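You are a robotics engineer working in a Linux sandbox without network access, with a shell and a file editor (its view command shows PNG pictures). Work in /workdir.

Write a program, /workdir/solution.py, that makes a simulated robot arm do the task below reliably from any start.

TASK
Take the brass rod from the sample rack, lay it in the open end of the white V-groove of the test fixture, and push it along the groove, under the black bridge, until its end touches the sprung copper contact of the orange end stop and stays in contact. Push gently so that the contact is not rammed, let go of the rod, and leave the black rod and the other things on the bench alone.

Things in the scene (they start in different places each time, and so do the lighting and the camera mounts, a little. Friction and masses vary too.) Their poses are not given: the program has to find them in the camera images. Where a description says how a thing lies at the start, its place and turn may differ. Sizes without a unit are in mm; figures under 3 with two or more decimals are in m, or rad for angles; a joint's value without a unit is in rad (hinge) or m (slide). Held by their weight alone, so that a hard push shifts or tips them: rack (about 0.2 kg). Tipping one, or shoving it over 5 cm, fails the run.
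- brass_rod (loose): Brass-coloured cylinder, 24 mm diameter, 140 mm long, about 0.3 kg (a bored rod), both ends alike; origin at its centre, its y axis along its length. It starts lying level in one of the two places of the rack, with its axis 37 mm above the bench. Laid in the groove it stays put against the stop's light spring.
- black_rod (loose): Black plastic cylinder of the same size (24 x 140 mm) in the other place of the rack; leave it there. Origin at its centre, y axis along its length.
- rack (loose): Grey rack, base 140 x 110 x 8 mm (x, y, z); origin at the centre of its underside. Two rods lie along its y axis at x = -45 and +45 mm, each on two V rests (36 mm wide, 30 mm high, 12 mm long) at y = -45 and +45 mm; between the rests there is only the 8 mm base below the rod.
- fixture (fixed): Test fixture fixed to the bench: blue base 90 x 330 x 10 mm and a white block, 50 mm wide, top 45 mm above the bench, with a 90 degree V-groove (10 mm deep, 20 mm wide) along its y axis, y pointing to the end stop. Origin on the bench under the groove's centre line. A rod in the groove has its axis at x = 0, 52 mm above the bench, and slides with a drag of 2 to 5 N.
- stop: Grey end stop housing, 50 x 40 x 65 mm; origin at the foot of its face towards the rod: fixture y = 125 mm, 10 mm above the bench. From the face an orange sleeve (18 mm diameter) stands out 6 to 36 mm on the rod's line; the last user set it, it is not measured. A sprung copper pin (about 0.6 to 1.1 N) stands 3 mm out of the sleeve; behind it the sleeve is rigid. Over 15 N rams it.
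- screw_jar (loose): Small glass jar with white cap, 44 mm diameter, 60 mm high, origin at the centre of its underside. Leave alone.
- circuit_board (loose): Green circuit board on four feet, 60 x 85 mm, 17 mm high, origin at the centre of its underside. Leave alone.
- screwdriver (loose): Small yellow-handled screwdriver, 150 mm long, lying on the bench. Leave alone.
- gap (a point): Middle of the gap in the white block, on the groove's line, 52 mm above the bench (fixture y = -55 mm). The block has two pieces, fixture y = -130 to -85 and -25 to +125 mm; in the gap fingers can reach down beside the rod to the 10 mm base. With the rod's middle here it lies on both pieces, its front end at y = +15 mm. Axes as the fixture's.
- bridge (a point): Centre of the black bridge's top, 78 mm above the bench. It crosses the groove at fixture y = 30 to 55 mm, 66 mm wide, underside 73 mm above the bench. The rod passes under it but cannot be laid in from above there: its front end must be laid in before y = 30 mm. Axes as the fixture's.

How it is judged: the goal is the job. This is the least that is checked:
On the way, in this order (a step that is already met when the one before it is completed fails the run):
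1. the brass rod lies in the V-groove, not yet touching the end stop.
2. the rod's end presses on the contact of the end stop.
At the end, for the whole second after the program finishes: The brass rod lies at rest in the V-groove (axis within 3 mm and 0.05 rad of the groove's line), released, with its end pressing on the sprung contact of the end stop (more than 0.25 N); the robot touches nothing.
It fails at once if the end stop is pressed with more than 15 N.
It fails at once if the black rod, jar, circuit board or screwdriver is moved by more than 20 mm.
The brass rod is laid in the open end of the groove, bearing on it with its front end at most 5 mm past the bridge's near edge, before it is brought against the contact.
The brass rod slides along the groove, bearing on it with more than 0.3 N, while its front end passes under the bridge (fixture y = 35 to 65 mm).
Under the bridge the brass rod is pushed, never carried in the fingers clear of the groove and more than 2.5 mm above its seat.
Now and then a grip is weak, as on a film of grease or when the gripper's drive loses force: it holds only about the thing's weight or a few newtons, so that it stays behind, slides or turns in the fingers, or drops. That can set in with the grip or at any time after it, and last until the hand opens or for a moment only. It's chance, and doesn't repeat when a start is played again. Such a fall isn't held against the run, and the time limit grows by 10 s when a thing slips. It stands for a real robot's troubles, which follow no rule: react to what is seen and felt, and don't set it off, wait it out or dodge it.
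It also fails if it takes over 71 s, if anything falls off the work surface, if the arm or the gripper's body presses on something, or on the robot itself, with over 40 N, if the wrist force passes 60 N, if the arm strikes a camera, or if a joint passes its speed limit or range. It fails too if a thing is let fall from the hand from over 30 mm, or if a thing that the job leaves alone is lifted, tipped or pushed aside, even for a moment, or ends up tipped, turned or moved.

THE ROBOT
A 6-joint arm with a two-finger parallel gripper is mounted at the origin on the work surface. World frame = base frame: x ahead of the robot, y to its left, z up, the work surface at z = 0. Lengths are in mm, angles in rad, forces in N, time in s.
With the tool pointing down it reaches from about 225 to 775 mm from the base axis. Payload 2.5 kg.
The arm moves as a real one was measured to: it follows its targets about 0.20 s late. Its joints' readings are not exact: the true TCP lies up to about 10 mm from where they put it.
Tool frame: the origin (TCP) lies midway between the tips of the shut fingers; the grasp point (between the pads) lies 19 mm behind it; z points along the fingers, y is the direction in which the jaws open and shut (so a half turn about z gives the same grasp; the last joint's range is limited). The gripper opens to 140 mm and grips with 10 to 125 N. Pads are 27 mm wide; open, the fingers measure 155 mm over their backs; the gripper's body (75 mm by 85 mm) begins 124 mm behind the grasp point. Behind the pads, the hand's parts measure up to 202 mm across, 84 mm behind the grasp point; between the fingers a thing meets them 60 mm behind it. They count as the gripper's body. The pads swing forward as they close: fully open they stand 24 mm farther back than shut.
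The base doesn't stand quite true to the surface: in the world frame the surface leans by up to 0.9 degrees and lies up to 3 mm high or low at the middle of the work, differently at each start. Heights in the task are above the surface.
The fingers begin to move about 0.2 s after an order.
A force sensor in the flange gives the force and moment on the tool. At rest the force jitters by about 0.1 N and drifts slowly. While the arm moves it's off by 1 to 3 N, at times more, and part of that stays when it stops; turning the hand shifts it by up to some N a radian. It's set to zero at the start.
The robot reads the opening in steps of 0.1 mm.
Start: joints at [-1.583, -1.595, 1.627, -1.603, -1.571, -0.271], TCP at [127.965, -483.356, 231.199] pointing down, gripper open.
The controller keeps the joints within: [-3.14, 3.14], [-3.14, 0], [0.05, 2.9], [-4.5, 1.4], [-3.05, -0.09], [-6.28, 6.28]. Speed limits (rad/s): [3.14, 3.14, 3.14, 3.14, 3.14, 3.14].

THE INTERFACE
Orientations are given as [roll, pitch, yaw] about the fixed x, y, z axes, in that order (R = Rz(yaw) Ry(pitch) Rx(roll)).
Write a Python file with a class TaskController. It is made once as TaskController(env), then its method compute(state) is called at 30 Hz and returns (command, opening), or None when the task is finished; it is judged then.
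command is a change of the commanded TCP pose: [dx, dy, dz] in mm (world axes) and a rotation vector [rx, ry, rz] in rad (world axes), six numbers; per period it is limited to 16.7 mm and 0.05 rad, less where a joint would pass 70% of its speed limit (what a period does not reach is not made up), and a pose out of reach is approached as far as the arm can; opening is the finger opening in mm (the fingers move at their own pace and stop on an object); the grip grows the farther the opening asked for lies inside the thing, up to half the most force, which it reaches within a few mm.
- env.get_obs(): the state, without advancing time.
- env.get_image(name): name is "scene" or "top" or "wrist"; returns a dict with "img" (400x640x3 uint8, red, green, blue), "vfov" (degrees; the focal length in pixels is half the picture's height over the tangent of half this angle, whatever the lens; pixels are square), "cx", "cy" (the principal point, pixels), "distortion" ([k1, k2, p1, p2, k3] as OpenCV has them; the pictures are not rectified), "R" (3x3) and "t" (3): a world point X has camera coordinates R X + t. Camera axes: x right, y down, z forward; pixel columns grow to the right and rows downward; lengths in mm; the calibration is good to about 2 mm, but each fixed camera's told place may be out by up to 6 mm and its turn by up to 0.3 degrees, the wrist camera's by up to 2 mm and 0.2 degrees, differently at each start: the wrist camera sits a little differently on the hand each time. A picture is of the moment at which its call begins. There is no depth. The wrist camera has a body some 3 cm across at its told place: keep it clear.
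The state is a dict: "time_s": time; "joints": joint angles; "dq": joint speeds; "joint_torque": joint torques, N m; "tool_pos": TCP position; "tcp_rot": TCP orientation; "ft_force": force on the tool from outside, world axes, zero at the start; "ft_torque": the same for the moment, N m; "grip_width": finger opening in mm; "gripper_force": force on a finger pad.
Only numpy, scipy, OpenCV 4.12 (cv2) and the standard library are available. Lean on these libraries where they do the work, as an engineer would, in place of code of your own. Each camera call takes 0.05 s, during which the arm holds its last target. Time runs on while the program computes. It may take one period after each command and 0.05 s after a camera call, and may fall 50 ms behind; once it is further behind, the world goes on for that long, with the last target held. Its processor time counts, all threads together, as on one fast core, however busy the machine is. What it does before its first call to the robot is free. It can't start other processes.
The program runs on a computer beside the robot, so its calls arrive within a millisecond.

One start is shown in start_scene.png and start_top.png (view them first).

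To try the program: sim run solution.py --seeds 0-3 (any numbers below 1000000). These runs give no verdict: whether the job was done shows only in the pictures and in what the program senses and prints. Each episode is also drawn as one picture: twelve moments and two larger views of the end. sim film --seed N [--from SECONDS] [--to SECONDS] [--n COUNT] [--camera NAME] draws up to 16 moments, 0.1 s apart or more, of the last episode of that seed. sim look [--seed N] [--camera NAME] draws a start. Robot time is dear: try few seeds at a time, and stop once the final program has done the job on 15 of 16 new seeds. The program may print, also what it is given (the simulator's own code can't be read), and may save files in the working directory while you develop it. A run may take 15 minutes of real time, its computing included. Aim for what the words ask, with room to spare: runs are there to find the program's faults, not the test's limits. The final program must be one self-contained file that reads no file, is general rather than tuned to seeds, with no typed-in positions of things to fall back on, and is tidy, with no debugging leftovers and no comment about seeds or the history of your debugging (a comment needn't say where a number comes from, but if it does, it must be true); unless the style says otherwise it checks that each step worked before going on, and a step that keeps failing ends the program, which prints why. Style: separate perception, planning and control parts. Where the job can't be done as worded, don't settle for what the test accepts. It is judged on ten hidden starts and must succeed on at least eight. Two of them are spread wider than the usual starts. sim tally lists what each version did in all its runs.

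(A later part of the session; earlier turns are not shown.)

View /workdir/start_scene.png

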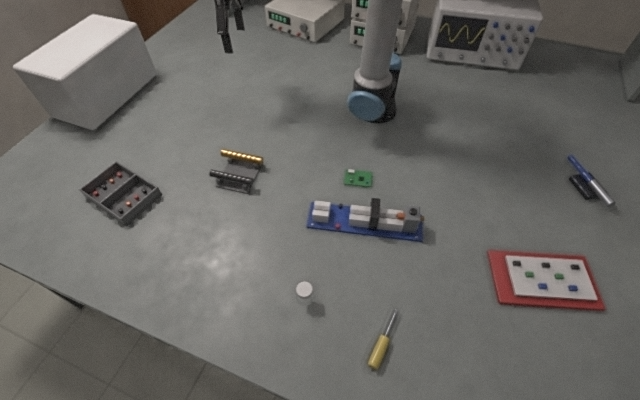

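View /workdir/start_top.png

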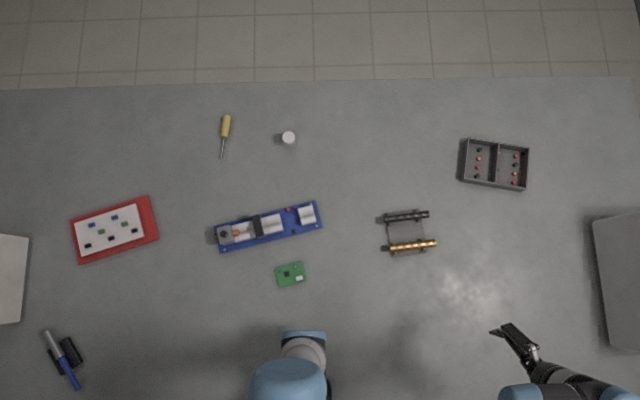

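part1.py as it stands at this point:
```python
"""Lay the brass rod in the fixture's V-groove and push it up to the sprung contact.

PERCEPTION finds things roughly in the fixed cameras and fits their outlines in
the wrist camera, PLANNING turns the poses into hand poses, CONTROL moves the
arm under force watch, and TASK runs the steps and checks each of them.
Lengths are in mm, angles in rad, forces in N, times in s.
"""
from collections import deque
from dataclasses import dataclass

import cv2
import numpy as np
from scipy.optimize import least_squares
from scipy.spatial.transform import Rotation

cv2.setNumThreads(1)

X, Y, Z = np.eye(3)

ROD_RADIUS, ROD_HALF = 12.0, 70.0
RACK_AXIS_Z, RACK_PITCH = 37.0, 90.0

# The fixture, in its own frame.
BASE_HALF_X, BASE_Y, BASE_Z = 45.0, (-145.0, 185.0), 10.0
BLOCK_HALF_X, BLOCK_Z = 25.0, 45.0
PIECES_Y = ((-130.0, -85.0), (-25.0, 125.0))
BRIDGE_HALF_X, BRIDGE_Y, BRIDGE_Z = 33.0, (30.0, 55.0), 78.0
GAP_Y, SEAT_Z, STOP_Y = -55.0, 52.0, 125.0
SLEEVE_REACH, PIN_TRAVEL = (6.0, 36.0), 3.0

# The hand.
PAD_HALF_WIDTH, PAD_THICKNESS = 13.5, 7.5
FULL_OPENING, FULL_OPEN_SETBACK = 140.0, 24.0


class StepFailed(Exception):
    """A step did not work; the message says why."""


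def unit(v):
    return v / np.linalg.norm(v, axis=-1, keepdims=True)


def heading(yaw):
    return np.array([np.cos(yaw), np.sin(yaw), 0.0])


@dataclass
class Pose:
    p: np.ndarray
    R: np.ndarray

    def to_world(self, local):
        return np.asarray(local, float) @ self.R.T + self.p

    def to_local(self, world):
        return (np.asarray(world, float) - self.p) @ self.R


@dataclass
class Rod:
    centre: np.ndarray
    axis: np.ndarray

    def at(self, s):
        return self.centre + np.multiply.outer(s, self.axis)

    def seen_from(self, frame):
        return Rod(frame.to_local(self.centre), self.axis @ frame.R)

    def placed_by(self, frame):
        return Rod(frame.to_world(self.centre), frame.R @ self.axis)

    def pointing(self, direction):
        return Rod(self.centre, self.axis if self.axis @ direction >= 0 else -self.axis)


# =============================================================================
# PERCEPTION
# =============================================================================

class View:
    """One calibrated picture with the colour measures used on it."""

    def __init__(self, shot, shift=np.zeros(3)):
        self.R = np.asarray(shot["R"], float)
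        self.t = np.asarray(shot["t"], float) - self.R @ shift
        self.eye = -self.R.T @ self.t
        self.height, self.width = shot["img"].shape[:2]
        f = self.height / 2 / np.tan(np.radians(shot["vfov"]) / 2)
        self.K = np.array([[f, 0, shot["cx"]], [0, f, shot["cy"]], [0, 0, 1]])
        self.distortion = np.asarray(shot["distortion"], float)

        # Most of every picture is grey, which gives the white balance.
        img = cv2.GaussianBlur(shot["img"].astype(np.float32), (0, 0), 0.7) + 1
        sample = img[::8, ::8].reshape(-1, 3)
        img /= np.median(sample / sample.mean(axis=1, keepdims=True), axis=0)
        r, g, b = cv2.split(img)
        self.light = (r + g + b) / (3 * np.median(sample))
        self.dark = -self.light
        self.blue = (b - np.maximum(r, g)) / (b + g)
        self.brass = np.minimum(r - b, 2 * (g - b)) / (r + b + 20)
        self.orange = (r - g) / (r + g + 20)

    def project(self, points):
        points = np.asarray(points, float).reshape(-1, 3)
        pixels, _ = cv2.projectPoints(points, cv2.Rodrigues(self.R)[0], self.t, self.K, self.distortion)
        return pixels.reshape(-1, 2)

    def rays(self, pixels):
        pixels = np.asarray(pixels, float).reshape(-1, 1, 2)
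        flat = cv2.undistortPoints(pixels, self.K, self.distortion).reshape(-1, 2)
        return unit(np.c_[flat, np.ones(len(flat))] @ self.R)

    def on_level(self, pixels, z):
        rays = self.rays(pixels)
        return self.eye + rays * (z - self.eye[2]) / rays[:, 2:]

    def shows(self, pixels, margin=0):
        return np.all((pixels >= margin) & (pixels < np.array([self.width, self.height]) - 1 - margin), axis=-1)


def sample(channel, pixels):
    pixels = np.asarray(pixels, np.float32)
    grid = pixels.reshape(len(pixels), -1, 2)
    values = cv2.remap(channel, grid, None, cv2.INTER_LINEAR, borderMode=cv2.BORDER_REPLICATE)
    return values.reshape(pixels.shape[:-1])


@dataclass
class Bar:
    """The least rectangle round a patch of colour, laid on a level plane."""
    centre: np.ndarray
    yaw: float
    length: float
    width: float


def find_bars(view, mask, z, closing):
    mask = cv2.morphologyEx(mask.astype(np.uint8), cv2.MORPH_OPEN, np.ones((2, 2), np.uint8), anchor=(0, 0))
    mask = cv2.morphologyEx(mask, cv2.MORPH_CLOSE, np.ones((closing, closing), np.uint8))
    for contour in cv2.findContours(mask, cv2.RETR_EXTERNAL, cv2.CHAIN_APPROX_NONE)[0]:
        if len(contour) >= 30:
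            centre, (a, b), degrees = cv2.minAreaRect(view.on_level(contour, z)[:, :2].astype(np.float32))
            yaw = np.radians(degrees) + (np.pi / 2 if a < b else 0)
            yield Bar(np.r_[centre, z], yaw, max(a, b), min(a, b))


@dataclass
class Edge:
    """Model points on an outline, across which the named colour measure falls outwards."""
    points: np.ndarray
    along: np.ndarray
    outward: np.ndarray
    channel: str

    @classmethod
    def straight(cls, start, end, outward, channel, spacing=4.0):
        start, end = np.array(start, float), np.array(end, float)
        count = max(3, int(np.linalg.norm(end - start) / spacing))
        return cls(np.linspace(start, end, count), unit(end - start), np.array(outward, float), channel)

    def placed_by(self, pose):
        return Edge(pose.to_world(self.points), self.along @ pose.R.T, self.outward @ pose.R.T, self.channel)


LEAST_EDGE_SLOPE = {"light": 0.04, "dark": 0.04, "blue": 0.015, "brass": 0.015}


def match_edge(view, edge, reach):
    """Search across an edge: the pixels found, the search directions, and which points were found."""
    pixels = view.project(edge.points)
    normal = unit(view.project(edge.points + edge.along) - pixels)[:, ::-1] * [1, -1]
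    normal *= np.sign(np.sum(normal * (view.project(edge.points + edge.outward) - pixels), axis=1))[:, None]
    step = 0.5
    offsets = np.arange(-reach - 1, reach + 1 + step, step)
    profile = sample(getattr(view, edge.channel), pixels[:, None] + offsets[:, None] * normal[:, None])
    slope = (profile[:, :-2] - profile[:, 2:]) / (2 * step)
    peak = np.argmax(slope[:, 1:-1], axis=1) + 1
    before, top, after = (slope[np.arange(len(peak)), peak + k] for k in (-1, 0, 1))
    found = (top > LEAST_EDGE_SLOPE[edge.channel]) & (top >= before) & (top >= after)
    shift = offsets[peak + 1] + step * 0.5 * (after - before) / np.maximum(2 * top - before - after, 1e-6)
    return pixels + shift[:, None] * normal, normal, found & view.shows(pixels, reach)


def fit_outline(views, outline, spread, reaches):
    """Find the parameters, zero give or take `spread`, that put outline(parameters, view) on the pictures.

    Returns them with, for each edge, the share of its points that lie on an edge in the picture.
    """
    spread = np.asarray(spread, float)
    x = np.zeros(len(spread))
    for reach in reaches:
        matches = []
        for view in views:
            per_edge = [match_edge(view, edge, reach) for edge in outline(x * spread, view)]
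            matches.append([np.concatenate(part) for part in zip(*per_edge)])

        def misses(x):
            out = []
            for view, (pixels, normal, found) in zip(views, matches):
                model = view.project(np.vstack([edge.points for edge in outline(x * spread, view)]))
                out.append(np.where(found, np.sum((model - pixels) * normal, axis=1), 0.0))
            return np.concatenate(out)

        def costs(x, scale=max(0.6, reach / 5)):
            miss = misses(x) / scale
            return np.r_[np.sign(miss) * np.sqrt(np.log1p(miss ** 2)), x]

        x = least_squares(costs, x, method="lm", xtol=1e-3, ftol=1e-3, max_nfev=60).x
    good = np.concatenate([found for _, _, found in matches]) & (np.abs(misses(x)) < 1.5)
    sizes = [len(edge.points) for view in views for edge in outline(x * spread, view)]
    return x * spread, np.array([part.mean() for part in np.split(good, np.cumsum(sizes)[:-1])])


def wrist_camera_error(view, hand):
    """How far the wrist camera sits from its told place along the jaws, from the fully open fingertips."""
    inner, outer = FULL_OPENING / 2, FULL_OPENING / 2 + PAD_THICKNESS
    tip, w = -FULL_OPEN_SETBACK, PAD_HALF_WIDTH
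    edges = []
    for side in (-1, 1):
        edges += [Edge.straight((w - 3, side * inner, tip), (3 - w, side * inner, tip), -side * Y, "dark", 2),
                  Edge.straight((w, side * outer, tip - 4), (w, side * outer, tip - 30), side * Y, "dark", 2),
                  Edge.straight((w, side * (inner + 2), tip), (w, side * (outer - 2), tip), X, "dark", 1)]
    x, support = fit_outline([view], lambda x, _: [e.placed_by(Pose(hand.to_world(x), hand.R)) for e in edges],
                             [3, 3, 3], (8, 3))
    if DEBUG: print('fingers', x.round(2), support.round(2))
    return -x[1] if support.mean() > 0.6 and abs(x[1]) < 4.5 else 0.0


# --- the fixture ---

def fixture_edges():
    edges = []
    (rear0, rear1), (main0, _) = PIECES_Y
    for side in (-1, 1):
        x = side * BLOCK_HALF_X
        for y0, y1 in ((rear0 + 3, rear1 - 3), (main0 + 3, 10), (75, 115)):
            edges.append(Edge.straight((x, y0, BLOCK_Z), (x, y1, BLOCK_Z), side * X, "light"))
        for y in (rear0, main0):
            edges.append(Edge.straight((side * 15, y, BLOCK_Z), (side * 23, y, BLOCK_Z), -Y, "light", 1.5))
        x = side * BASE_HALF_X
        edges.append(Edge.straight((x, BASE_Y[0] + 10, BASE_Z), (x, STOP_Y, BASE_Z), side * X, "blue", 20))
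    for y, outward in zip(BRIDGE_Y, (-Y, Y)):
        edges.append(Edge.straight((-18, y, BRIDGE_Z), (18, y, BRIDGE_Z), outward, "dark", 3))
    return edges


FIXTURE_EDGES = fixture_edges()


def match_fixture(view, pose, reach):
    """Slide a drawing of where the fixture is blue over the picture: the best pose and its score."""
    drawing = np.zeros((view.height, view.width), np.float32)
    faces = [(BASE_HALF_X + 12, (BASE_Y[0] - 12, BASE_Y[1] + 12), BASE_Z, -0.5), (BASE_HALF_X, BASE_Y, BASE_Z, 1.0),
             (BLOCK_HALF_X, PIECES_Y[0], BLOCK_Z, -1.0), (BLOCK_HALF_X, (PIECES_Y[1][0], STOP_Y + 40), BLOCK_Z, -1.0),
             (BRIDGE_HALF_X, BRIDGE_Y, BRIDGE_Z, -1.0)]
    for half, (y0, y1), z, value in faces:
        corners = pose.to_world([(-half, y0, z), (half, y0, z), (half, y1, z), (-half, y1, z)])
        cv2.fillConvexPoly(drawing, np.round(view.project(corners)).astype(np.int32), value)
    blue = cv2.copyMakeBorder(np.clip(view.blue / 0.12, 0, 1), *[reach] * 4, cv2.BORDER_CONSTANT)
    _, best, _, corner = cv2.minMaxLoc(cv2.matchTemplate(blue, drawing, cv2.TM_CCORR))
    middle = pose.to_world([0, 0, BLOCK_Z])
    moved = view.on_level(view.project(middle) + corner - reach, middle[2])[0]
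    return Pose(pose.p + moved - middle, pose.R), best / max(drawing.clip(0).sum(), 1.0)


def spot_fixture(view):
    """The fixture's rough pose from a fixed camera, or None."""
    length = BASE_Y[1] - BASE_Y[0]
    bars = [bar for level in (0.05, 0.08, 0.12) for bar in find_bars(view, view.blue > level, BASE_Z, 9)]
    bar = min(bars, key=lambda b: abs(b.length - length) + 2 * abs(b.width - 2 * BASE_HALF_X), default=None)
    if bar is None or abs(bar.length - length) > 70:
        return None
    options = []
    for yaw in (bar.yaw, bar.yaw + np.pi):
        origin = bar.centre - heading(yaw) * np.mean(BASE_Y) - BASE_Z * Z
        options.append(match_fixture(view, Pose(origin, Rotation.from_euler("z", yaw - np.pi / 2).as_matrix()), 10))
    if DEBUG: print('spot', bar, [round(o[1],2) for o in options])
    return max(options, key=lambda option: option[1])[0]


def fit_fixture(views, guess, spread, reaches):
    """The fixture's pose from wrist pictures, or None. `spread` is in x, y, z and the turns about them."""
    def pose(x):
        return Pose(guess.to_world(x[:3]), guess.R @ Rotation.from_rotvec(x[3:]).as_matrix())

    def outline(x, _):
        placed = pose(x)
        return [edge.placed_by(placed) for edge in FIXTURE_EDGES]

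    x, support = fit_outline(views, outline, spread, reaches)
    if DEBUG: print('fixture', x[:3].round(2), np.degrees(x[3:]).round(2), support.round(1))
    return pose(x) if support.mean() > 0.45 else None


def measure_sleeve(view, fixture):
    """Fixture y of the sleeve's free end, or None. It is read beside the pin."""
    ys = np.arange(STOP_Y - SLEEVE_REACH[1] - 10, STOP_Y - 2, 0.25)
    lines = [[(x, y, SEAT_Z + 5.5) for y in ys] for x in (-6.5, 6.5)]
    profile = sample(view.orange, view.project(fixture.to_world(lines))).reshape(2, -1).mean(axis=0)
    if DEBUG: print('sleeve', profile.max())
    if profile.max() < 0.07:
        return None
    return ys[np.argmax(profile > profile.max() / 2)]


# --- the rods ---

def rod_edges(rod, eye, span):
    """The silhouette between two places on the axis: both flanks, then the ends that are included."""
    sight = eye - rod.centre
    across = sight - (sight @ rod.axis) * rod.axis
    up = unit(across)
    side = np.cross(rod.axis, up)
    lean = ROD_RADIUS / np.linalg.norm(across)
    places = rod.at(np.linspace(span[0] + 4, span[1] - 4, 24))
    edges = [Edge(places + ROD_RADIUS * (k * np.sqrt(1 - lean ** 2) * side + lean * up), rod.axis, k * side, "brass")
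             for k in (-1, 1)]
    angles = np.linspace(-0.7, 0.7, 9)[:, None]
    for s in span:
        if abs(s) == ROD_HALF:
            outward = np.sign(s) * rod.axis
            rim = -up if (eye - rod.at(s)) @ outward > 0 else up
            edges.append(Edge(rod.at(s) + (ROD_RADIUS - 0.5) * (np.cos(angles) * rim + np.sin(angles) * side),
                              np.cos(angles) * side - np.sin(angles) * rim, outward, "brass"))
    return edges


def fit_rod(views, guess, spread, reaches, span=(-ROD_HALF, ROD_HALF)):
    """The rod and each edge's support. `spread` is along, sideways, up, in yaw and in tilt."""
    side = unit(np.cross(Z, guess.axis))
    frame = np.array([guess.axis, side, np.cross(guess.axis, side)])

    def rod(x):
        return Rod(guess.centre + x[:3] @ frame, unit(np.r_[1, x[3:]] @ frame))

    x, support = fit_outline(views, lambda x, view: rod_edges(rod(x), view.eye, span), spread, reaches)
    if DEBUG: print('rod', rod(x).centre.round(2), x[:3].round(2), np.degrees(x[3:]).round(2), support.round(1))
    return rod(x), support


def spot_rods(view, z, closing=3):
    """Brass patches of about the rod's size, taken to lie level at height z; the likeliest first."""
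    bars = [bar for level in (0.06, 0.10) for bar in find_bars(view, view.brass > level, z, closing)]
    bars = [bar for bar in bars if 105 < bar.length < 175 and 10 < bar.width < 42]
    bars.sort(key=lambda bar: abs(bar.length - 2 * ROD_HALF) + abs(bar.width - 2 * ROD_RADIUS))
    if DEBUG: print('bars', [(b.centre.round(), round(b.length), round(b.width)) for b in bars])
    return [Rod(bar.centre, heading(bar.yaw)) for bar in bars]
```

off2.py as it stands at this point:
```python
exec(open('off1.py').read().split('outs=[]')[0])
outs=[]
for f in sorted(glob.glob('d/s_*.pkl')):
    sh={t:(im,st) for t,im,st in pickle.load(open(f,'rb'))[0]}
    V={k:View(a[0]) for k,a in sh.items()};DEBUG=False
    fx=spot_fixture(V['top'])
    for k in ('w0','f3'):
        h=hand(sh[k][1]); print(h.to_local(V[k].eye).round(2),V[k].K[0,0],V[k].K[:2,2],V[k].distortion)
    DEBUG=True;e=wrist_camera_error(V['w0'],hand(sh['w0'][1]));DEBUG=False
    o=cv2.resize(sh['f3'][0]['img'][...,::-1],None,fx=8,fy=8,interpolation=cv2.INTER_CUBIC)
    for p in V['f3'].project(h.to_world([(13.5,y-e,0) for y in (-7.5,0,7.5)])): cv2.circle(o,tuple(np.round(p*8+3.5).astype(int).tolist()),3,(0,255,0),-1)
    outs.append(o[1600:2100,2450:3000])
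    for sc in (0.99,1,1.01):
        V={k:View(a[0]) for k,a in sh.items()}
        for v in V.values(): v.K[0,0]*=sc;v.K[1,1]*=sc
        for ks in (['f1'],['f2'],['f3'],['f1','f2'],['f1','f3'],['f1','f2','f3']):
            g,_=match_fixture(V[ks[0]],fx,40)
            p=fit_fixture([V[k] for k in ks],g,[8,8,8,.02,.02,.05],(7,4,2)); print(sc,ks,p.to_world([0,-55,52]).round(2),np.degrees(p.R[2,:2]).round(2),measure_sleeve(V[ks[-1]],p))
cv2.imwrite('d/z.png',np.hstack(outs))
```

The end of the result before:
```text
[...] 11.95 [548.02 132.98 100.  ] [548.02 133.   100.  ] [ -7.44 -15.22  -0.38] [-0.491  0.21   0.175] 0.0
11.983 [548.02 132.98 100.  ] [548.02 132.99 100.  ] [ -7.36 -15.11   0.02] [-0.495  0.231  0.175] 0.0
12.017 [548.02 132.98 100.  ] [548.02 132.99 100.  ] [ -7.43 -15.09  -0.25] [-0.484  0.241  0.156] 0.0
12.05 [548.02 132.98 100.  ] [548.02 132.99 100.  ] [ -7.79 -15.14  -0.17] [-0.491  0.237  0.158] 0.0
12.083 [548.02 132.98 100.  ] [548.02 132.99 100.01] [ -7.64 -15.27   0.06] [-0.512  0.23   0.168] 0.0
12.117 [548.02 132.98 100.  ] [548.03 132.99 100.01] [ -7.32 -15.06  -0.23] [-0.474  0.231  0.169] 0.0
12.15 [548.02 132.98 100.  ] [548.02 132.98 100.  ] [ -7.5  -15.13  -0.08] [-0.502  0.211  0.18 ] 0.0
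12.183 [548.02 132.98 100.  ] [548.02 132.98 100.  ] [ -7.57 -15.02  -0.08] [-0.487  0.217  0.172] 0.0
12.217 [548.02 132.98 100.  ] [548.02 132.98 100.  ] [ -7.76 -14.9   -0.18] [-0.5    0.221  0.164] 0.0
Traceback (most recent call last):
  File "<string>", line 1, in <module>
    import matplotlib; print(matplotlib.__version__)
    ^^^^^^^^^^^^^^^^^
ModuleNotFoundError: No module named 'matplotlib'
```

```bash
cd /workdir; cat > part2.py <<'E'


def triangulate_rod(views, guess):
    """The rod near `guess` from two wrist pictures taken a side step apart, or None."""
    ends = []
    for view in views:
        near = [rod for rod in spot_rods(view, guess.centre[2]) if np.linalg.norm(rod.centre - guess.centre) < 70]
        if not near:
            return None
        ends.append(near[0].pointing(guess.axis).at(np.array([-ROD_HALF, ROD_HALF])))
    sights = np.array([unit(end - view.eye) for end, view in zip(ends, views)])
    points = []
    for pair in sights.transpose(1, 0, 2):
        reach = np.linalg.lstsq(np.c_[pair[0], -pair[1]], views[1].eye - views[0].eye, rcond=None)[0]
        points.append(views[0].eye + reach[0] * pair[0])
    rod = Rod(np.mean(points, axis=0), unit(points[1] - points[0]))
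    for reaches in ((10, 5), (4, 3)):
        rod, support = fit_rod(views, rod, [10, 10, 20, 0.1, 0.2], reaches)
    return rod if support.mean() > 0.5 else None


def spot_rack(view, rod):
    """The rack's pose from the brass rod lying in it: the black rod marks the side it extends to."""
    side = np.cross(rod.axis, Z)
    line = rod.at(np.linspace(-45, 45, 10))

    def darkness(k):
        return max(sample(view.dark, view.project(line + k * d * side)).mean() for d in RACK_PITCH + np.arange(-8, 9, 4))

    return max((-1, 1), key=darkness) * side


def spot_boards(view):
    return [bar for bar in find_bars(view, view.green > 0.08, BOARD_Z, 5) if 60 < bar.length < 110]


# =============================================================================
# PLANNING
# =============================================================================

GRIP_DEPTH, LEAST_GRIP_DEPTH = 17.0, 4.0     # of the fingertips below the rod's axis
TIP_CLEARANCE = 4.0
CARRY_CLEARANCE = 25.0                       # under the carried rod
LOOK_HEIGHT = 125.0                          # of the TCP above the bench; clears all things on it
LAY_Y = GAP_Y - 5.0                          # for the rod's middle: 20 mm of room to the bridge


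@dataclass
class Hand:
    """A pose of the downward tool whose x axis has this yaw and rises by this pitch."""
    p: np.ndarray
    yaw: float
    pitch: float = 0.0

    @property
    def rotation(self):
        return Rotation.from_euler("xyz", [np.pi, -self.pitch, self.yaw])

    @property
    def pose(self):
        return Pose(self.p, self.rotation.as_matrix())

    def moved(self, by):
        return Hand(self.p + by, self.yaw, self.pitch)

    def at_height(self, z):
        return self.moved((z - self.p[2]) * Z)

    def towards(self, other, share):
        return Hand(*(a + share * (b - a) for a, b in
                      ((self.p, other.p), (self.yaw, other.yaw), (self.pitch, other.pitch))))

    def unwound(self, previous):
        """The same pose, with the yaw that the last joint reaches soonest from `previous` within its range."""
        def joint(hand, yaw):
            return np.arctan2(hand.p[1], hand.p[0]) - yaw
        yaws = [yaw for yaw in self.yaw + 2 * np.pi * np.arange(-2, 3) if abs(joint(self, yaw)) < 5.0]
        return Hand(self.p, min(yaws, key=lambda yaw: abs(joint(self, yaw) - joint(previous, previous.yaw))), self.pitch)


def yaw_of(direction):
    return np.arctan2(direction[1], direction[0])


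def tilt_of(direction):
    return np.arcsin(direction[2])


class Bench:
    """What stands on the bench, as boxes, to tell how high it is at a place."""

    def __init__(self, fixture, rod, to_black_rod, boards):
        self.fixture = fixture
        self.rack = Pose(rod.centre + to_black_rod * RACK_PITCH / 2 - RACK_AXIS_Z * Z,
                         np.array([to_black_rod, np.cross(Z, to_black_rod), Z]).T)
        half = RACK_PITCH / 2
        self.boxes = [(fixture, (-x, x), y, top) for x, y, top in (
            (BASE_HALF_X, BASE_Y, BASE_Z), (BRIDGE_HALF_X, BRIDGE_Y, BRIDGE_Z),
            *((BLOCK_HALF_X, y, BLOCK_Z) for y in PIECES_Y),
            (10, (STOP_Y - SLEEVE_REACH[1], STOP_Y), SEAT_Z + 9), (25, (STOP_Y, BASE_Y[1]), 92))]
        self.boxes += [(fixture, x, (GAP_Y - 7, GAP_Y + 7), 28) for x in ((-42, -29), (29, 42))]    # terminal posts
        self.boxes += [(self.rack, (-70, 70), (-55, 55), 8),
                       (self.rack, (half - ROD_RADIUS, half + ROD_RADIUS), (-80, 80), RACK_AXIS_Z + ROD_RADIUS)]
        self.boxes += [(self.rack, (x - 18, x + 18), (y - 6, y + 6), 38) for x in (-half, half) for y in (-45, 45)]
        for bar in boards:
            pose = Pose(np.r_[bar.centre[:2], self.level(bar.centre)], Rotation.from_euler("z", bar.yaw).as_matrix())
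            self.boxes.append((pose, (-bar.length / 2 - 8, bar.length / 2 + 8),
                               (-bar.width / 2 - 8, bar.width / 2 + 8), BOARD_Z))

    def level(self, point):
        """The bench's height as the arm reckons it, interpolated between the fixture and the rack."""
        a, b = self.fixture.p, self.rack.p
        share = (point - a)[:2] @ (b - a)[:2] / np.sum((b - a)[:2] ** 2)
        return a[2] + np.clip(share, 0, 1) * (b - a)[2]

    def top(self, points, margin):
        """The height of the highest thing within `margin` of the points, seen from above."""
        points = np.reshape(points, (-1, 3))
        top = self.level(points.mean(axis=0))
        for pose, (x0, x1), (y0, y1), height in self.boxes:
            x, y, _ = pose.to_local(points).T
            if np.any((x > x0 - margin) & (x < x1 + margin) & (y > y0 - margin) & (y < y1 + margin)):
                top = max(top, pose.p[2] + height)
        return top


@dataclass
class Grasp:
    hand: Hand
    opening: float
    held: Rod       # the rod in the tool frame


def plan_grasp(rod, bench):
    """The deepest grasp near the rod's middle with room for the fingers, or None.

    The offsets tried are those that still let the fingers into the fixture's gap.
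    """
    best, best_score = None, -np.inf
    for sense in (1, -1):
        aimed = rod.pointing(sense * bench.fixture.R[:, 1])
        pitch = tilt_of(aimed.axis) if abs(tilt_of(aimed.axis)) > 0.06 else 0.0
        for offset in (0, 8, -8, 15, -15, 24, 32, 40):
            for opening in (52.0, 36.0):
                hand = Hand(aimed.at(offset), yaw_of(aimed.axis), pitch)
                pads = [(x, side * y, 0) for x in np.linspace(-PAD_HALF_WIDTH, PAD_HALF_WIDTH, 5) for side in (-1, 1)
                        for y in np.linspace(ROD_RADIUS + 3, opening / 2 + PAD_THICKNESS, 5)]
                room = hand.p[2] - bench.top(hand.pose.to_world(pads), 2.5)
                if abs(room - ROD_RADIUS) < 5 and pitch == 0:
                    room = ROD_RADIUS       # the rod lies on what is under the fingers
                depth = min(GRIP_DEPTH, room - TIP_CLEARANCE - PAD_HALF_WIDTH * abs(np.sin(pitch)))
                score = min(depth, 12) - 0.15 * abs(offset) + 0.1 * opening + sense
                if depth >= LEAST_GRIP_DEPTH and score > best_score:
                    hand = hand.moved(depth * hand.pose.R[:, 2])
                    held = Rod(np.array([-offset, 0.0, -depth]), X)
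                    best, best_score = Grasp(hand, opening, held), score
    return best


def plan_lay(held, fixture):
    """The hand pose that seats the held rod in the open end of the groove, the fingers in the gap."""
    along = fixture.R[:, 1]
    hand = Hand(np.zeros(3), yaw_of(along), np.clip(tilt_of(held.axis), -0.5, 0.5))
    centre = hand.pose.to_world(held.centre)
    fingers_y = np.clip(LAY_Y - centre @ along, GAP_Y - 10, GAP_Y + 10)
    middle_y = min(fingers_y + centre @ along, BRIDGE_Y[0] - 7 - ROD_HALF)
    return hand.moved(fixture.to_world([0, middle_y, SEAT_Z]) - centre)


def plan_carry_height(start, end, held, bench):
    """The TCP height at which the held rod clears what lies between the two poses."""
    hands = [start.towards(end.unwound(start), share) for share in np.linspace(0, 1, 30)]
    swept = np.array([held.placed_by(hand.pose).at(np.linspace(-ROD_HALF, ROD_HALF, 9)) for hand in hands])
    hang = max(np.max(hand.p[2] - points[:, 2]) for hand, points in zip(hands, swept)) + ROD_RADIUS
    return max(bench.top(swept, ROD_RADIUS + 2), bench.fixture.p[2] + BLOCK_Z) + CARRY_CLEARANCE + hang


def lies_in_groove(rod, fixture):
    """A rod can only rest in the groove's bottom or well off it, so the bounds allow for the cameras."""
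    local = rod.seen_from(fixture).pointing(Y)
    return (abs(local.centre[0]) < 4.5 and abs(local.centre[2] - SEAT_Z) < 7 and local.axis[1] > np.cos(0.07)
            and PIECES_Y[0][0] < local.centre[1] < STOP_Y)


# =============================================================================
# CONTROL
# =============================================================================

PERIOD = 1 / 30


class Arm:
    """Keeps the commanded pose and opening. Its motions are generators that yield one command a period."""

    def __init__(self, state):
        self.forces = deque(maxlen=60)
        self.sense(state)
        self.target = Hand(self.position, state["tcp_rot"][2])
        self.commanded = self.pose.R
        self.opening = FULL_OPENING

    def sense(self, state):
        self.time = state["time_s"]
        self.position = np.array(state["tool_pos"], float)
        self.pose = Pose(self.position, Rotation.from_euler("xyz", state["tcp_rot"]).as_matrix())
        self.width = state["grip_width"]
        self.forces.append(np.array(state["ft_force"], float))

    def force(self, samples):
        return np.mean(list(self.forces)[-samples:], axis=0)

    def command(self, hand):
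        R = hand.pose.R
        change = np.r_[hand.p - self.target.p, Rotation.from_matrix(R @ self.commanded.T).as_rotvec()]
        self.target, self.commanded = hand, R
        return change, self.opening

    def wait(self, seconds):
        for _ in range(round(seconds / PERIOD)):
            yield self.command(self.target)

    def halt(self):
        """Take back the part of the motion that the lagging arm has not yet made."""
        start, lead = self.target, self.position - self.target.p
        count = int(np.linalg.norm(lead) / 12) + 1
        for k in range(1, count + 1):
            yield self.command(start.moved(lead * k / count))

    def settle(self, tolerance=0.3):
        for _ in range(25):
            if np.linalg.norm(self.position - self.target.p) < tolerance:
                return
            yield self.command(self.target)
        if np.linalg.norm(self.position - self.target.p) > 5:
            raise StepFailed("the arm cannot reach its target")

    def bumped(self):
        """A sudden change of force; the sensor's own errors come on more slowly."""
        return len(self.forces) > 6 and np.linalg.norm(self.forces[-1] - self.forces[-6]) > 15

    def move(self, goal, speed=450.0, abort=None):
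        """A smooth straight move; returns False if `abort` cut it short. It does not wait for the arm's lag."""
        start = self.target
        goal = goal.unwound(start)
        distance = np.linalg.norm(goal.p - start.p)
        turn = np.hypot(goal.yaw - start.yaw, goal.pitch - start.pitch)
        seconds = max(np.pi / 2 * distance / speed, np.pi / 2 * turn / 1.4,
                      np.pi * np.sqrt(distance / (2 * 3 * speed)), np.pi * np.sqrt(turn / 12))
        count = int(seconds / PERIOD) + 1
        for k in range(1, count + 1):
            if self.bumped():
                yield from self.halt()
                raise StepFailed("the hand met something unexpected")
            if abort and abort():
                yield from self.halt()
                return False
            yield self.command(start.towards(goal, (1 - np.cos(np.pi * k / count)) / 2))
        return True

    def go(self, goal, speed=450.0):
        yield from self.move(goal, speed)
        yield from self.settle()

    def feel(self, direction, distance, speed, threshold, baseline):
        """Creep until the force against the motion passes the baseline by `threshold`; returns whether it did."""
        for _ in range(int(distance / (speed * PERIOD)) + 1):
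            if (baseline - self.force(2)) @ direction > threshold:
                yield from self.halt()
                return True
            yield self.command(self.target.moved(direction * speed * PERIOD))
        return False

    def set_fingers(self, opening, speed):
        """Move the fingers at this speed. Should their tips swing against something, the hand gives way upwards."""
        rest = self.force(4)
        self.opening = self.width
        count = int(abs(opening - self.opening) / (speed * PERIOD)) + 1
        for self.opening in np.r_[np.linspace(self.opening, opening, count), [opening] * 10]:
            yield self.command(self.target.moved(0.3 * Z * ((self.force(1) - rest)[2] > 10)))


# =============================================================================
# TASK
# =============================================================================

GRIP_OPENING = 2 * ROD_RADIUS - 8       # asked for; far enough inside the rod for a full grip
RELEASE_OPENING = 40.0
PICK_TRIES, PUSH_TRIES = 4, 3
PUSH_SPEED, CREEP_SPEED = 40.0, 2.0
CREEP_DISTANCE = 9.0                    # before the expected touch on the sleeve
SLEEVE_FORCE = 2.5                      # above the drag: more than the pin's spring can give


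class TaskController:
    def __init__(self, env):
        self.env = env
        self.arm = None
        self.camera_error = np.zeros(3)     # of the wrist camera's told place, in the tool frame
        self.fixture = self.sleeve_y = self.bench = self.home = None
        self.steps = self.run()

    def compute(self, state):
        if self.arm is None:
            self.arm = Arm(state)
        else:
            self.arm.sense(state)
        return next(self.steps, None)

    def report(self, text):
        print(f"{self.arm.time:5.1f} s  {text}")

    def look(self, camera="wrist"):
        shift = self.arm.pose.R @ self.camera_error if camera == "wrist" else np.zeros(3)
        return View(self.env.get_image(camera), shift)

    def over_fixture(self, y, z):
        return Hand(self.fixture.to_world([0, y, z]), yaw_of(self.fixture.R[:, 1]))

    def run(self):
        try:
            rod = yield from self.survey()
            rod = yield from self.bring_to_groove(rod)
            yield from self.push_home(rod)
            self.report("done")
        except StepFailed as failure:
            self.report(f"stopped: {failure}")
            yield from self.arm.wait(0.3)

    # --- finding things ---

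    def survey(self):
        """Locate the fixture, its sleeve, the rack and the rod. Returns the rod."""
        self.home = self.arm.target
        self.camera_error = wrist_camera_error(self.look(), self.arm.pose)
        for camera in ("top", "scene", "top"):
            view = self.look(camera)
            self.fixture, rods = spot_fixture(view), spot_rods(view, RACK_AXIS_Z)
            if self.fixture and rods:
                break
        else:
            raise StepFailed("the fixed cameras do not show the fixture and the brass rod")
        yield from self.survey_fixture()
        rod = yield from self.inspect_rod(rods[0])
        if rod is None:
            raise StepFailed("the wrist camera does not show the brass rod in the rack")
        side = np.cross(rod.axis, Z)
        side = unit(side) * np.sign(side @ black_rod_side(view, rods[0]))
        self.bench = Bench(self.fixture, rod, side, spot_boards(view))
        return rod

    def survey_fixture(self):
        for y, z in ((-15, 145), (0, 170), (-20, 160)):
            yield from self.arm.go(self.over_fixture(y, z))
            view = self.look()
            guess, _ = match_fixture(view, self.fixture, 45)
            fixture = fit_fixture([view], guess, [8, 8, 10, 0.01, 0.01, 0.05], (8, 4, 2))
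            if fixture:
                self.fixture, self.sleeve_y = fixture, measure_sleeve(view, fixture)
                if self.sleeve_y:
                    self.report(f"fixture at {fixture.p.round(1)}, sleeve stands out {STOP_Y - self.sleeve_y:.1f} mm")
                    return
        raise StepFailed("the wrist camera does not show the fixture and its sleeve")

    def inspect_rod(self, guess):
        """Measure the resting rod from two places above it. Returns it, or None."""
        self.arm.opening = FULL_OPENING
        guess = guess.pointing(self.fixture.R[:, 1])
        above = Hand(guess.centre - 25 * guess.axis, yaw_of(guess.axis)).at_height(self.fixture.p[2] + LOOK_HEIGHT)
        side = above.pose.R[:, 1]
        side = side if (self.arm.position - above.p) @ side > 0 else -side
        for _ in range(2):
            views = []
            for k in (1, -1):
                yield from self.arm.go(above.moved(30 * k * side))
                views.append(self.look())
            rod = triangulate_rod(views, guess)
            if rod:
                self.report(f"rod at {rod.centre.round(1)}, tilted {tilt_of(rod.axis):.2f} rad")
                return rod
            above, side = above.moved(25 * Z), -side
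        return None

    def search_rod(self):
        """Find the rod wherever it has come to rest: under the hand first, then with the arm out of the way."""
        arm = self.arm
        level = self.fixture.p[2]
        yield from arm.move(arm.target.at_height(level + LOOK_HEIGHT), 300)
        arm.opening = FULL_OPENING
        raised = Hand(arm.target.p - 30 * heading(arm.target.yaw), arm.target.yaw).at_height(level + LOOK_HEIGHT + 60)
        for place, cameras in ((raised, ("wrist", "top", "scene")), (self.home, ("top", "scene"))):
            yield from arm.go(place)
            for camera in cameras:
                guess = yield from self.watch_rod(camera)
                if guess:
                    rod = yield from self.inspect_rod(guess)
                    if rod:
                        return rod
        raise StepFailed("the brass rod is lost")

    def watch_rod(self, camera):
        """The rod's rough pose in one camera once it has stopped rolling, or None."""
        last = None
        for _ in range(15):
            rods = spot_rods(self.look(camera), self.fixture.p[2] + 30)
            rods = [rod for rod in rods if 225 < np.hypot(*rod.centre[:2]) < 800]
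            if not rods:
                return None
            if last and np.linalg.norm(rods[0].centre - last.centre) < 2:
                break
            last = rods[0]
            yield from self.arm.wait(0.25)
        return rods[0]

    # --- from the rack to the groove ---

    def bring_to_groove(self, rod):
        """Pick the rod up and lay it in, from wherever a slip leaves it. Returns it lying in the groove."""
        for _ in range(PICK_TRIES):
            laid = yield from self.transfer(rod)
            rod = (yield from self.check_laid(laid)) if laid else None
            rod = rod or (yield from self.search_rod())
            if lies_in_groove(rod, self.fixture):
                self.report("the rod lies in the groove")
                return rod.pointing(self.fixture.R[:, 1])
        raise StepFailed("the rod could not be laid in the groove")

    def rod_lost(self):
        return self.arm.width < 2 * ROD_RADIUS - 4

    def see_held(self, expected):
        """The rod in the tool frame, from the part that shows ahead of the fingers; None if it is not there."""
        if self.rod_lost():
            return None
        return fit_held_rod(self.look(), self.arm.pose, expected)

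    def transfer(self, rod):
        """One try at moving the rod to the groove. Returns where it was let go there, or None."""
        arm = self.arm
        grasp = plan_grasp(rod, self.bench)
        if grasp is None:
            raise StepFailed("there is no room for the fingers beside the rod")
        if not (yield from self.grip(grasp)):
            self.report("the fingers did not close on the rod")
            yield from arm.set_fingers(grasp.opening, 150)
            return None

        held = grasp.held
        seat = plan_lay(held, self.fixture)
        height = plan_carry_height(arm.target, seat, held, self.bench)
        for goal, speed in ((arm.target.at_height(height), 120), (seat.at_height(height), 250)):
            yield from arm.move(goal, speed, abort=self.rod_lost)
            yield from arm.settle(1.0)
            held = self.see_held(held)
            if held is None:
                self.report("the rod slipped out of the fingers")
                return None
        return (yield from self.lay(held))

    def grip(self, grasp):
        arm = self.arm
        down = grasp.hand.pose.R[:, 2]
        arm.opening = grasp.opening
        yield from arm.move(grasp.hand.moved(-70 * down))
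        yield from arm.settle(3.0)
        rest = arm.force(3)
        if not (yield from arm.move(grasp.hand, 90, abort=lambda: (rest - arm.force(2)) @ down > 8)):
            return False
        yield from arm.settle(0.5)
        yield from arm.set_fingers(GRIP_OPENING, 60)
        return abs(arm.width - 2 * ROD_RADIUS) < 3

    def lay(self, held):
        """Lower the rod until the groove bears it and let go. Returns the rod as it was let go."""
        arm = self.arm
        seat = plan_lay(held, self.fixture)
        yield from arm.move(seat.at_height(arm.target.p[2]), 150)
        rest = arm.force(3)
        yield from arm.move(seat.moved(7 * Z), 60, abort=lambda: (arm.force(2) - rest)[2] > 5)
        yield from arm.settle()
        felt = yield from arm.feel(-Z, 13, 5.0, 4.0, arm.force(5))
        self.report(f"groove {'felt' if felt else 'not felt'} {arm.position[2] - seat.p[2]:+.1f} mm from the seat")
        yield from arm.wait(0.2)
        rod = held.placed_by(arm.pose)
        yield from arm.set_fingers(RELEASE_OPENING, 50)
        return rod

    def check_laid(self, rod):
        """Rise and look at the rod just let go. Returns it if it is in the groove, else None."""
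        middle_y = self.fixture.to_local(rod.centre)[1]
        yield from self.arm.move(self.arm.target.at_height(self.fixture.p[2] + 95), 250)
        self.arm.opening = 90.0
        yield from self.arm.go(self.over_fixture(middle_y - 35, 105))
        return find_rod_in_groove(self.look(), self.fixture, middle_y, (-ROD_HALF, ROD_HALF))

    # --- along the groove ---

    def push_home(self, rod):
        for _ in range(PUSH_TRIES):
            felt, middle_y = yield from self.push(rod)
            rod, gap = yield from self.check_pushed(middle_y)
            self.report(f"sleeve {'felt' if felt else 'not felt'}; the rod's end is seen {gap:.1f} mm from it")
            if gap < (PIN_TRAVEL - 0.5 if felt else PIN_TRAVEL / 3):
                return
        raise StepFailed("the rod does not come up to the contact")

    def push(self, rod):
        """Push on the rod's rear end with the shut fingers until the sleeve behind the pin is felt.

        Returns whether it was, and the fixture y that the rod's middle has reached.
        """
        arm, along = self.arm, self.fixture.R[:, 1]
        behind = ROD_HALF + PAD_HALF_WIDTH      # the TCP behind the rod's middle while pushing
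        touch_y = self.fixture.to_local(rod.centre)[1] - behind
        home_y = self.sleeve_y - ROD_HALF - behind
        creep_y = home_y - CREEP_DISTANCE
        start_y = min(touch_y - 10, creep_y - 2)

        arm.opening = 0.0
        yield from arm.move(self.over_fixture(start_y, SEAT_Z + 35))
        yield from arm.settle(2.0)
        yield from arm.go(self.over_fixture(start_y, SEAT_Z), 100)
        yield from arm.wait(0.15)
        free = arm.force(5)

        def load():
            return (free - arm.force(2)) @ along

        if touch_y + 3 < creep_y:
            yield from arm.move(self.over_fixture(touch_y + 3, SEAT_Z), 20)
        if not (yield from arm.move(self.over_fixture(creep_y, SEAT_Z), PUSH_SPEED, abort=lambda: load() > 11)):
            raise StepFailed("the rod jams in the groove")
        # The drag is read at the creeping speed, just short of the pin.
        felt = yield from arm.feel(along, 2.0, CREEP_SPEED, 9.0, free)
        dragging = arm.force(12)
        felt = felt or (yield from arm.feel(along, CREEP_DISTANCE + 3, CREEP_SPEED, SLEEVE_FORCE, dragging))
        reached_y = self.fixture.to_local(arm.position)[1]
        self.report(f"pushed with {load():.1f} N, {(free - dragging) @ along:.1f} N of it drag, "
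                    f"to {reached_y - home_y:+.1f} mm from the expected place")
        yield from arm.move(arm.target.moved(-8 * along), 60)
        yield from arm.settle(2.0)
        return felt, reached_y + behind

    def check_pushed(self, middle_y):
        """Rise and look. Returns the rod and the gap between its front end and the sleeve."""
        yield from self.arm.move(self.arm.target.at_height(self.fixture.p[2] + 100), 250)
        self.arm.opening = FULL_OPENING
        for rise in (0, 20):
            yield from self.arm.go(self.over_fixture(-15, LOOK_HEIGHT + rise))
            view = self.look()
            fixture = fit_fixture([view], self.fixture, [3, 3, 3, 0.005, 0.005, 0.01], (4, 2)) or self.fixture
            rod = find_rod_in_groove(view, fixture, middle_y, (-ROD_HALF, ROD_HALF - 10))
            if rod:
                return rod, self.sleeve_y - fixture.to_local(rod.centre)[1] - ROD_HALF
        raise StepFailed("the rod is not seen in the groove after the push")
E
python3 - <<'E'
s=open('part1.py').read()
s=s.replace("RACK_AXIS_Z, RACK_PITCH = 37.0, 90.0","RACK_AXIS_Z, RACK_PITCH = 37.0, 90.0\nBOARD_Z = 17.0")
s=s.replace("        self.orange =","        self.green = (g - np.maximum(r, b)) / (g + r + 20)\n        self.orange =")
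s=s.replace("return -x[1] if support.mean() > 0.6 and abs(x[1]) < 4.5 else 0.0","return -x[1] * Y if support.mean() > 0.6 and abs(x[1]) < 4.5 else np.zeros(3)")
p=open('part2.py').read()
p=p.replace('''def spot_rack(view, rod):
    """The rack's pose from the brass rod lying in it: the black rod marks the side it extends to."""''','''def find_rod_in_groove(view, fixture, middle_y, span):
    """The rod lying in the groove with its middle near this fixture y, or None."""
    guess = Rod(fixture.to_world([0, middle_y, SEAT_Z]), fixture.R[:, 1])
    rod, support = fit_rod([view], guess, [10, 3, 0.3, 0.03, 0.002], (14, 5, 3), span)
    return rod if support.min() > 0.3 and lies_in_groove(rod, fixture) else None


def fit_held_rod(view, hand, expected):
    """The gripped rod in the tool frame, or None. Only the part ahead of the fingers shows."""
    span = (PAD_HALF_WIDTH + 4 - expected.centre[0], ROD_HALF)
    rod, support = fit_rod([view], expected.placed_by(hand), [5, 1, 5, 0.01, 0.05], (10, 5, 3), span)
    if DEBUG: print('held', rod.seen_from(hand))
    return expected


def black_rod_side(view, rod):
    """The level direction from the brass rod in the rack to the black one."""''')
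open('solution.py','w').write(s+p)
E
cat > harness.py <<'E'

import pickle
_TC=TaskController
class TaskController(_TC):
    def __init__(s,env):
        super().__init__(env); s.log=[]; s.shots=[]
    def look(s,camera='wrist'):
        im=s.env.get_image(camera); s.shots.append((camera,im,s.st,s.camera_error))
        return View(im, s.arm.pose.R @ s.camera_error if camera == "wrist" else np.zeros(3))
    def tamper(s,out): return out
    def compute(s,st):
        s.st=st
        try: out=super().compute(st)
        except Exception:
            import traceback; traceback.print_exc(); print(traceback.format_exc()); out=None
        s.log.append((st,s.arm.target.p.copy()))
        if out is None or st['time_s']>69 and not hasattr(s,'saved'):
            s.saved=1
            n=f'd/r_{int(s.fixture.p[0])}_{int(s.fixture.p[1])}.pkl'; print(n)
            pickle.dump((s.shots,s.log,s.fixture.p,s.fixture.R,s.sleeve_y),open(n,'wb'))
        return s.tamper(out) if out else out
E
cat > mk.sh <<'E'
(echo "DEBUG=True"; cat solution.py harness.py $1) > dev.py
E
sh mk.sh; sim run dev.py --seeds 0
```

```text
seed 0: ran (43.13 s, 0.05 s of it while the program computed)
  peaks (forces smoothed over 0.04 s; joint_speed as a share of its limit): {'wrist_N': 6.41, 'joint_speed': 0.36}
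  printed:
    fingers [-2.22 -0.99 -1.32] [1.   1.   1.   1.   1.   0.67]
    spot Bar(centre=array([570.55737305, 198.2722168 ,  10.        ]), yaw=np.float64(1.276159097490634), length=331.3282165527344, width=92.73133850097656) [np.float32(0.74), np.float32(0.36)]
    bars [(array([ 572., -244.,   37.]), 145, 30), (array([ 572., -244.,   37.]), 151, 35)]
    fixture [-0.35  2.2  10.76] [ 0.53 -0.39  0.45] [1.  1.  1.  1.  1.  1.  1.  1.  1.  1.  1.  1.  0.9 1. ]
    sleeve 0.19674608
      3.4 s  fixture at [558.7 170.8  10.8], sleeve stands out 31.2 mm
    bars [(array([ 565., -255.,   37.]), 149, 25), (array([ 565., -255.,   37.]), 151, 27)]
    bars [(array([ 566., -256.,   37.]), 149, 26), (array([ 566., -256.,   37.]), 151, 27)]
    rod [ 565.98 -252.79   41.31] [ 0.4  -1.27 -0.66] [-0.33  1.08] [1.  0.3 1.  1.  1.  0.9 1.  0.8]
    rod [ 566.14 -252.79   41.61] [-0.02 -0.16  0.3 ] [-0.01  0.43] [1.  0.3 1.  1.  1.  0.8 1.  0.8]
      6.5 s  rod at [ 566.1 -252.8   41.6], tilted -0.04 rad
      9.7 s  the fingers did not close on the rod
    bars [(array([ 564., -254.,   41.]), 147, 25), (array([ 564., -254.,   41.]), 149, 27)]
    bars [(array([ 564., -254.,   41.]), 147, 25), (array([ 564., -254.,   41.]), 148, 27)]
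    bars [(array([ 565., -254.,   41.]), 147, 25), (array([ 565., -254.,   41.]), 148, 27)]
    bars [(array([ 565., -254.,   41.]), 147, 26), (array([ 565., -254.,   41.]), 149, 27)]
    rod [ 565.97 -252.78   40.66] [ 1.14 -1.16  0.21] [-0.19 -1.92] [1.  0.4 1.  1.  0.9 0.9 1.  0.8]
    rod [ 566.04 -252.79   40.26] [ 0.   -0.07 -0.4 ] [ 0.15 -0.55] [1.  0.2 1.  1.  0.8 0.9 1.  0.8]
     14.3 s  rod at [ 566.  -252.8   40.3], tilted -0.07 rad
    rod [ 566.83 -253.89   90.67] [-0.93 -0.87 -5.99] [-0.48 -0.76] [1.  1.  0.8]
    held Rod(centre=array([ -0.92660343,   0.87625522, -11.01402227]), axis=array([0.99987839, 0.00831383, 0.01319432]))
    rod [540.56 111.05  95.82] [-1.08  0.23 -1.32] [-1.03 -1.13] [1.  0.9 1. ]
    held Rod(centre=array([ -1.07647784,  -0.23304003, -15.67954046]), axis=array([0.99964479, 0.01798516, 0.01966784]))
     25.1 s  groove felt -1.9 mm from the seat
    rod [541.45 114.17  62.36] [1.23 0.18 0.13] [ 0.06 -0.02] [1.  0.8 1.  0.9]
     27.6 s  the rod lies in the groove
     39.7 s  pushed with 5.8 N, 2.3 N of it drag, to +2.3 mm from the expected place
    fixture [ 0.02  0.05 -0.14] [ 0.02 -0.11  0.02] [1.  1.  1.  1.  1.  1.  1.  1.  1.  1.  1.  0.9 0.9 0.9]
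    rod [565.77 193.68  62.79] [-1.64 -0.74 -0.07] [-0.34 -0.  ] [0.8 0.4 1. ]
     41.7 s  sleeve felt; the rod's end is seen -0.6 mm from it
     41.7 s  done
    d/r_558_170.pkl
seed 0 drawn, picture: /workdir/pics/film_4_0.png
1 run
```

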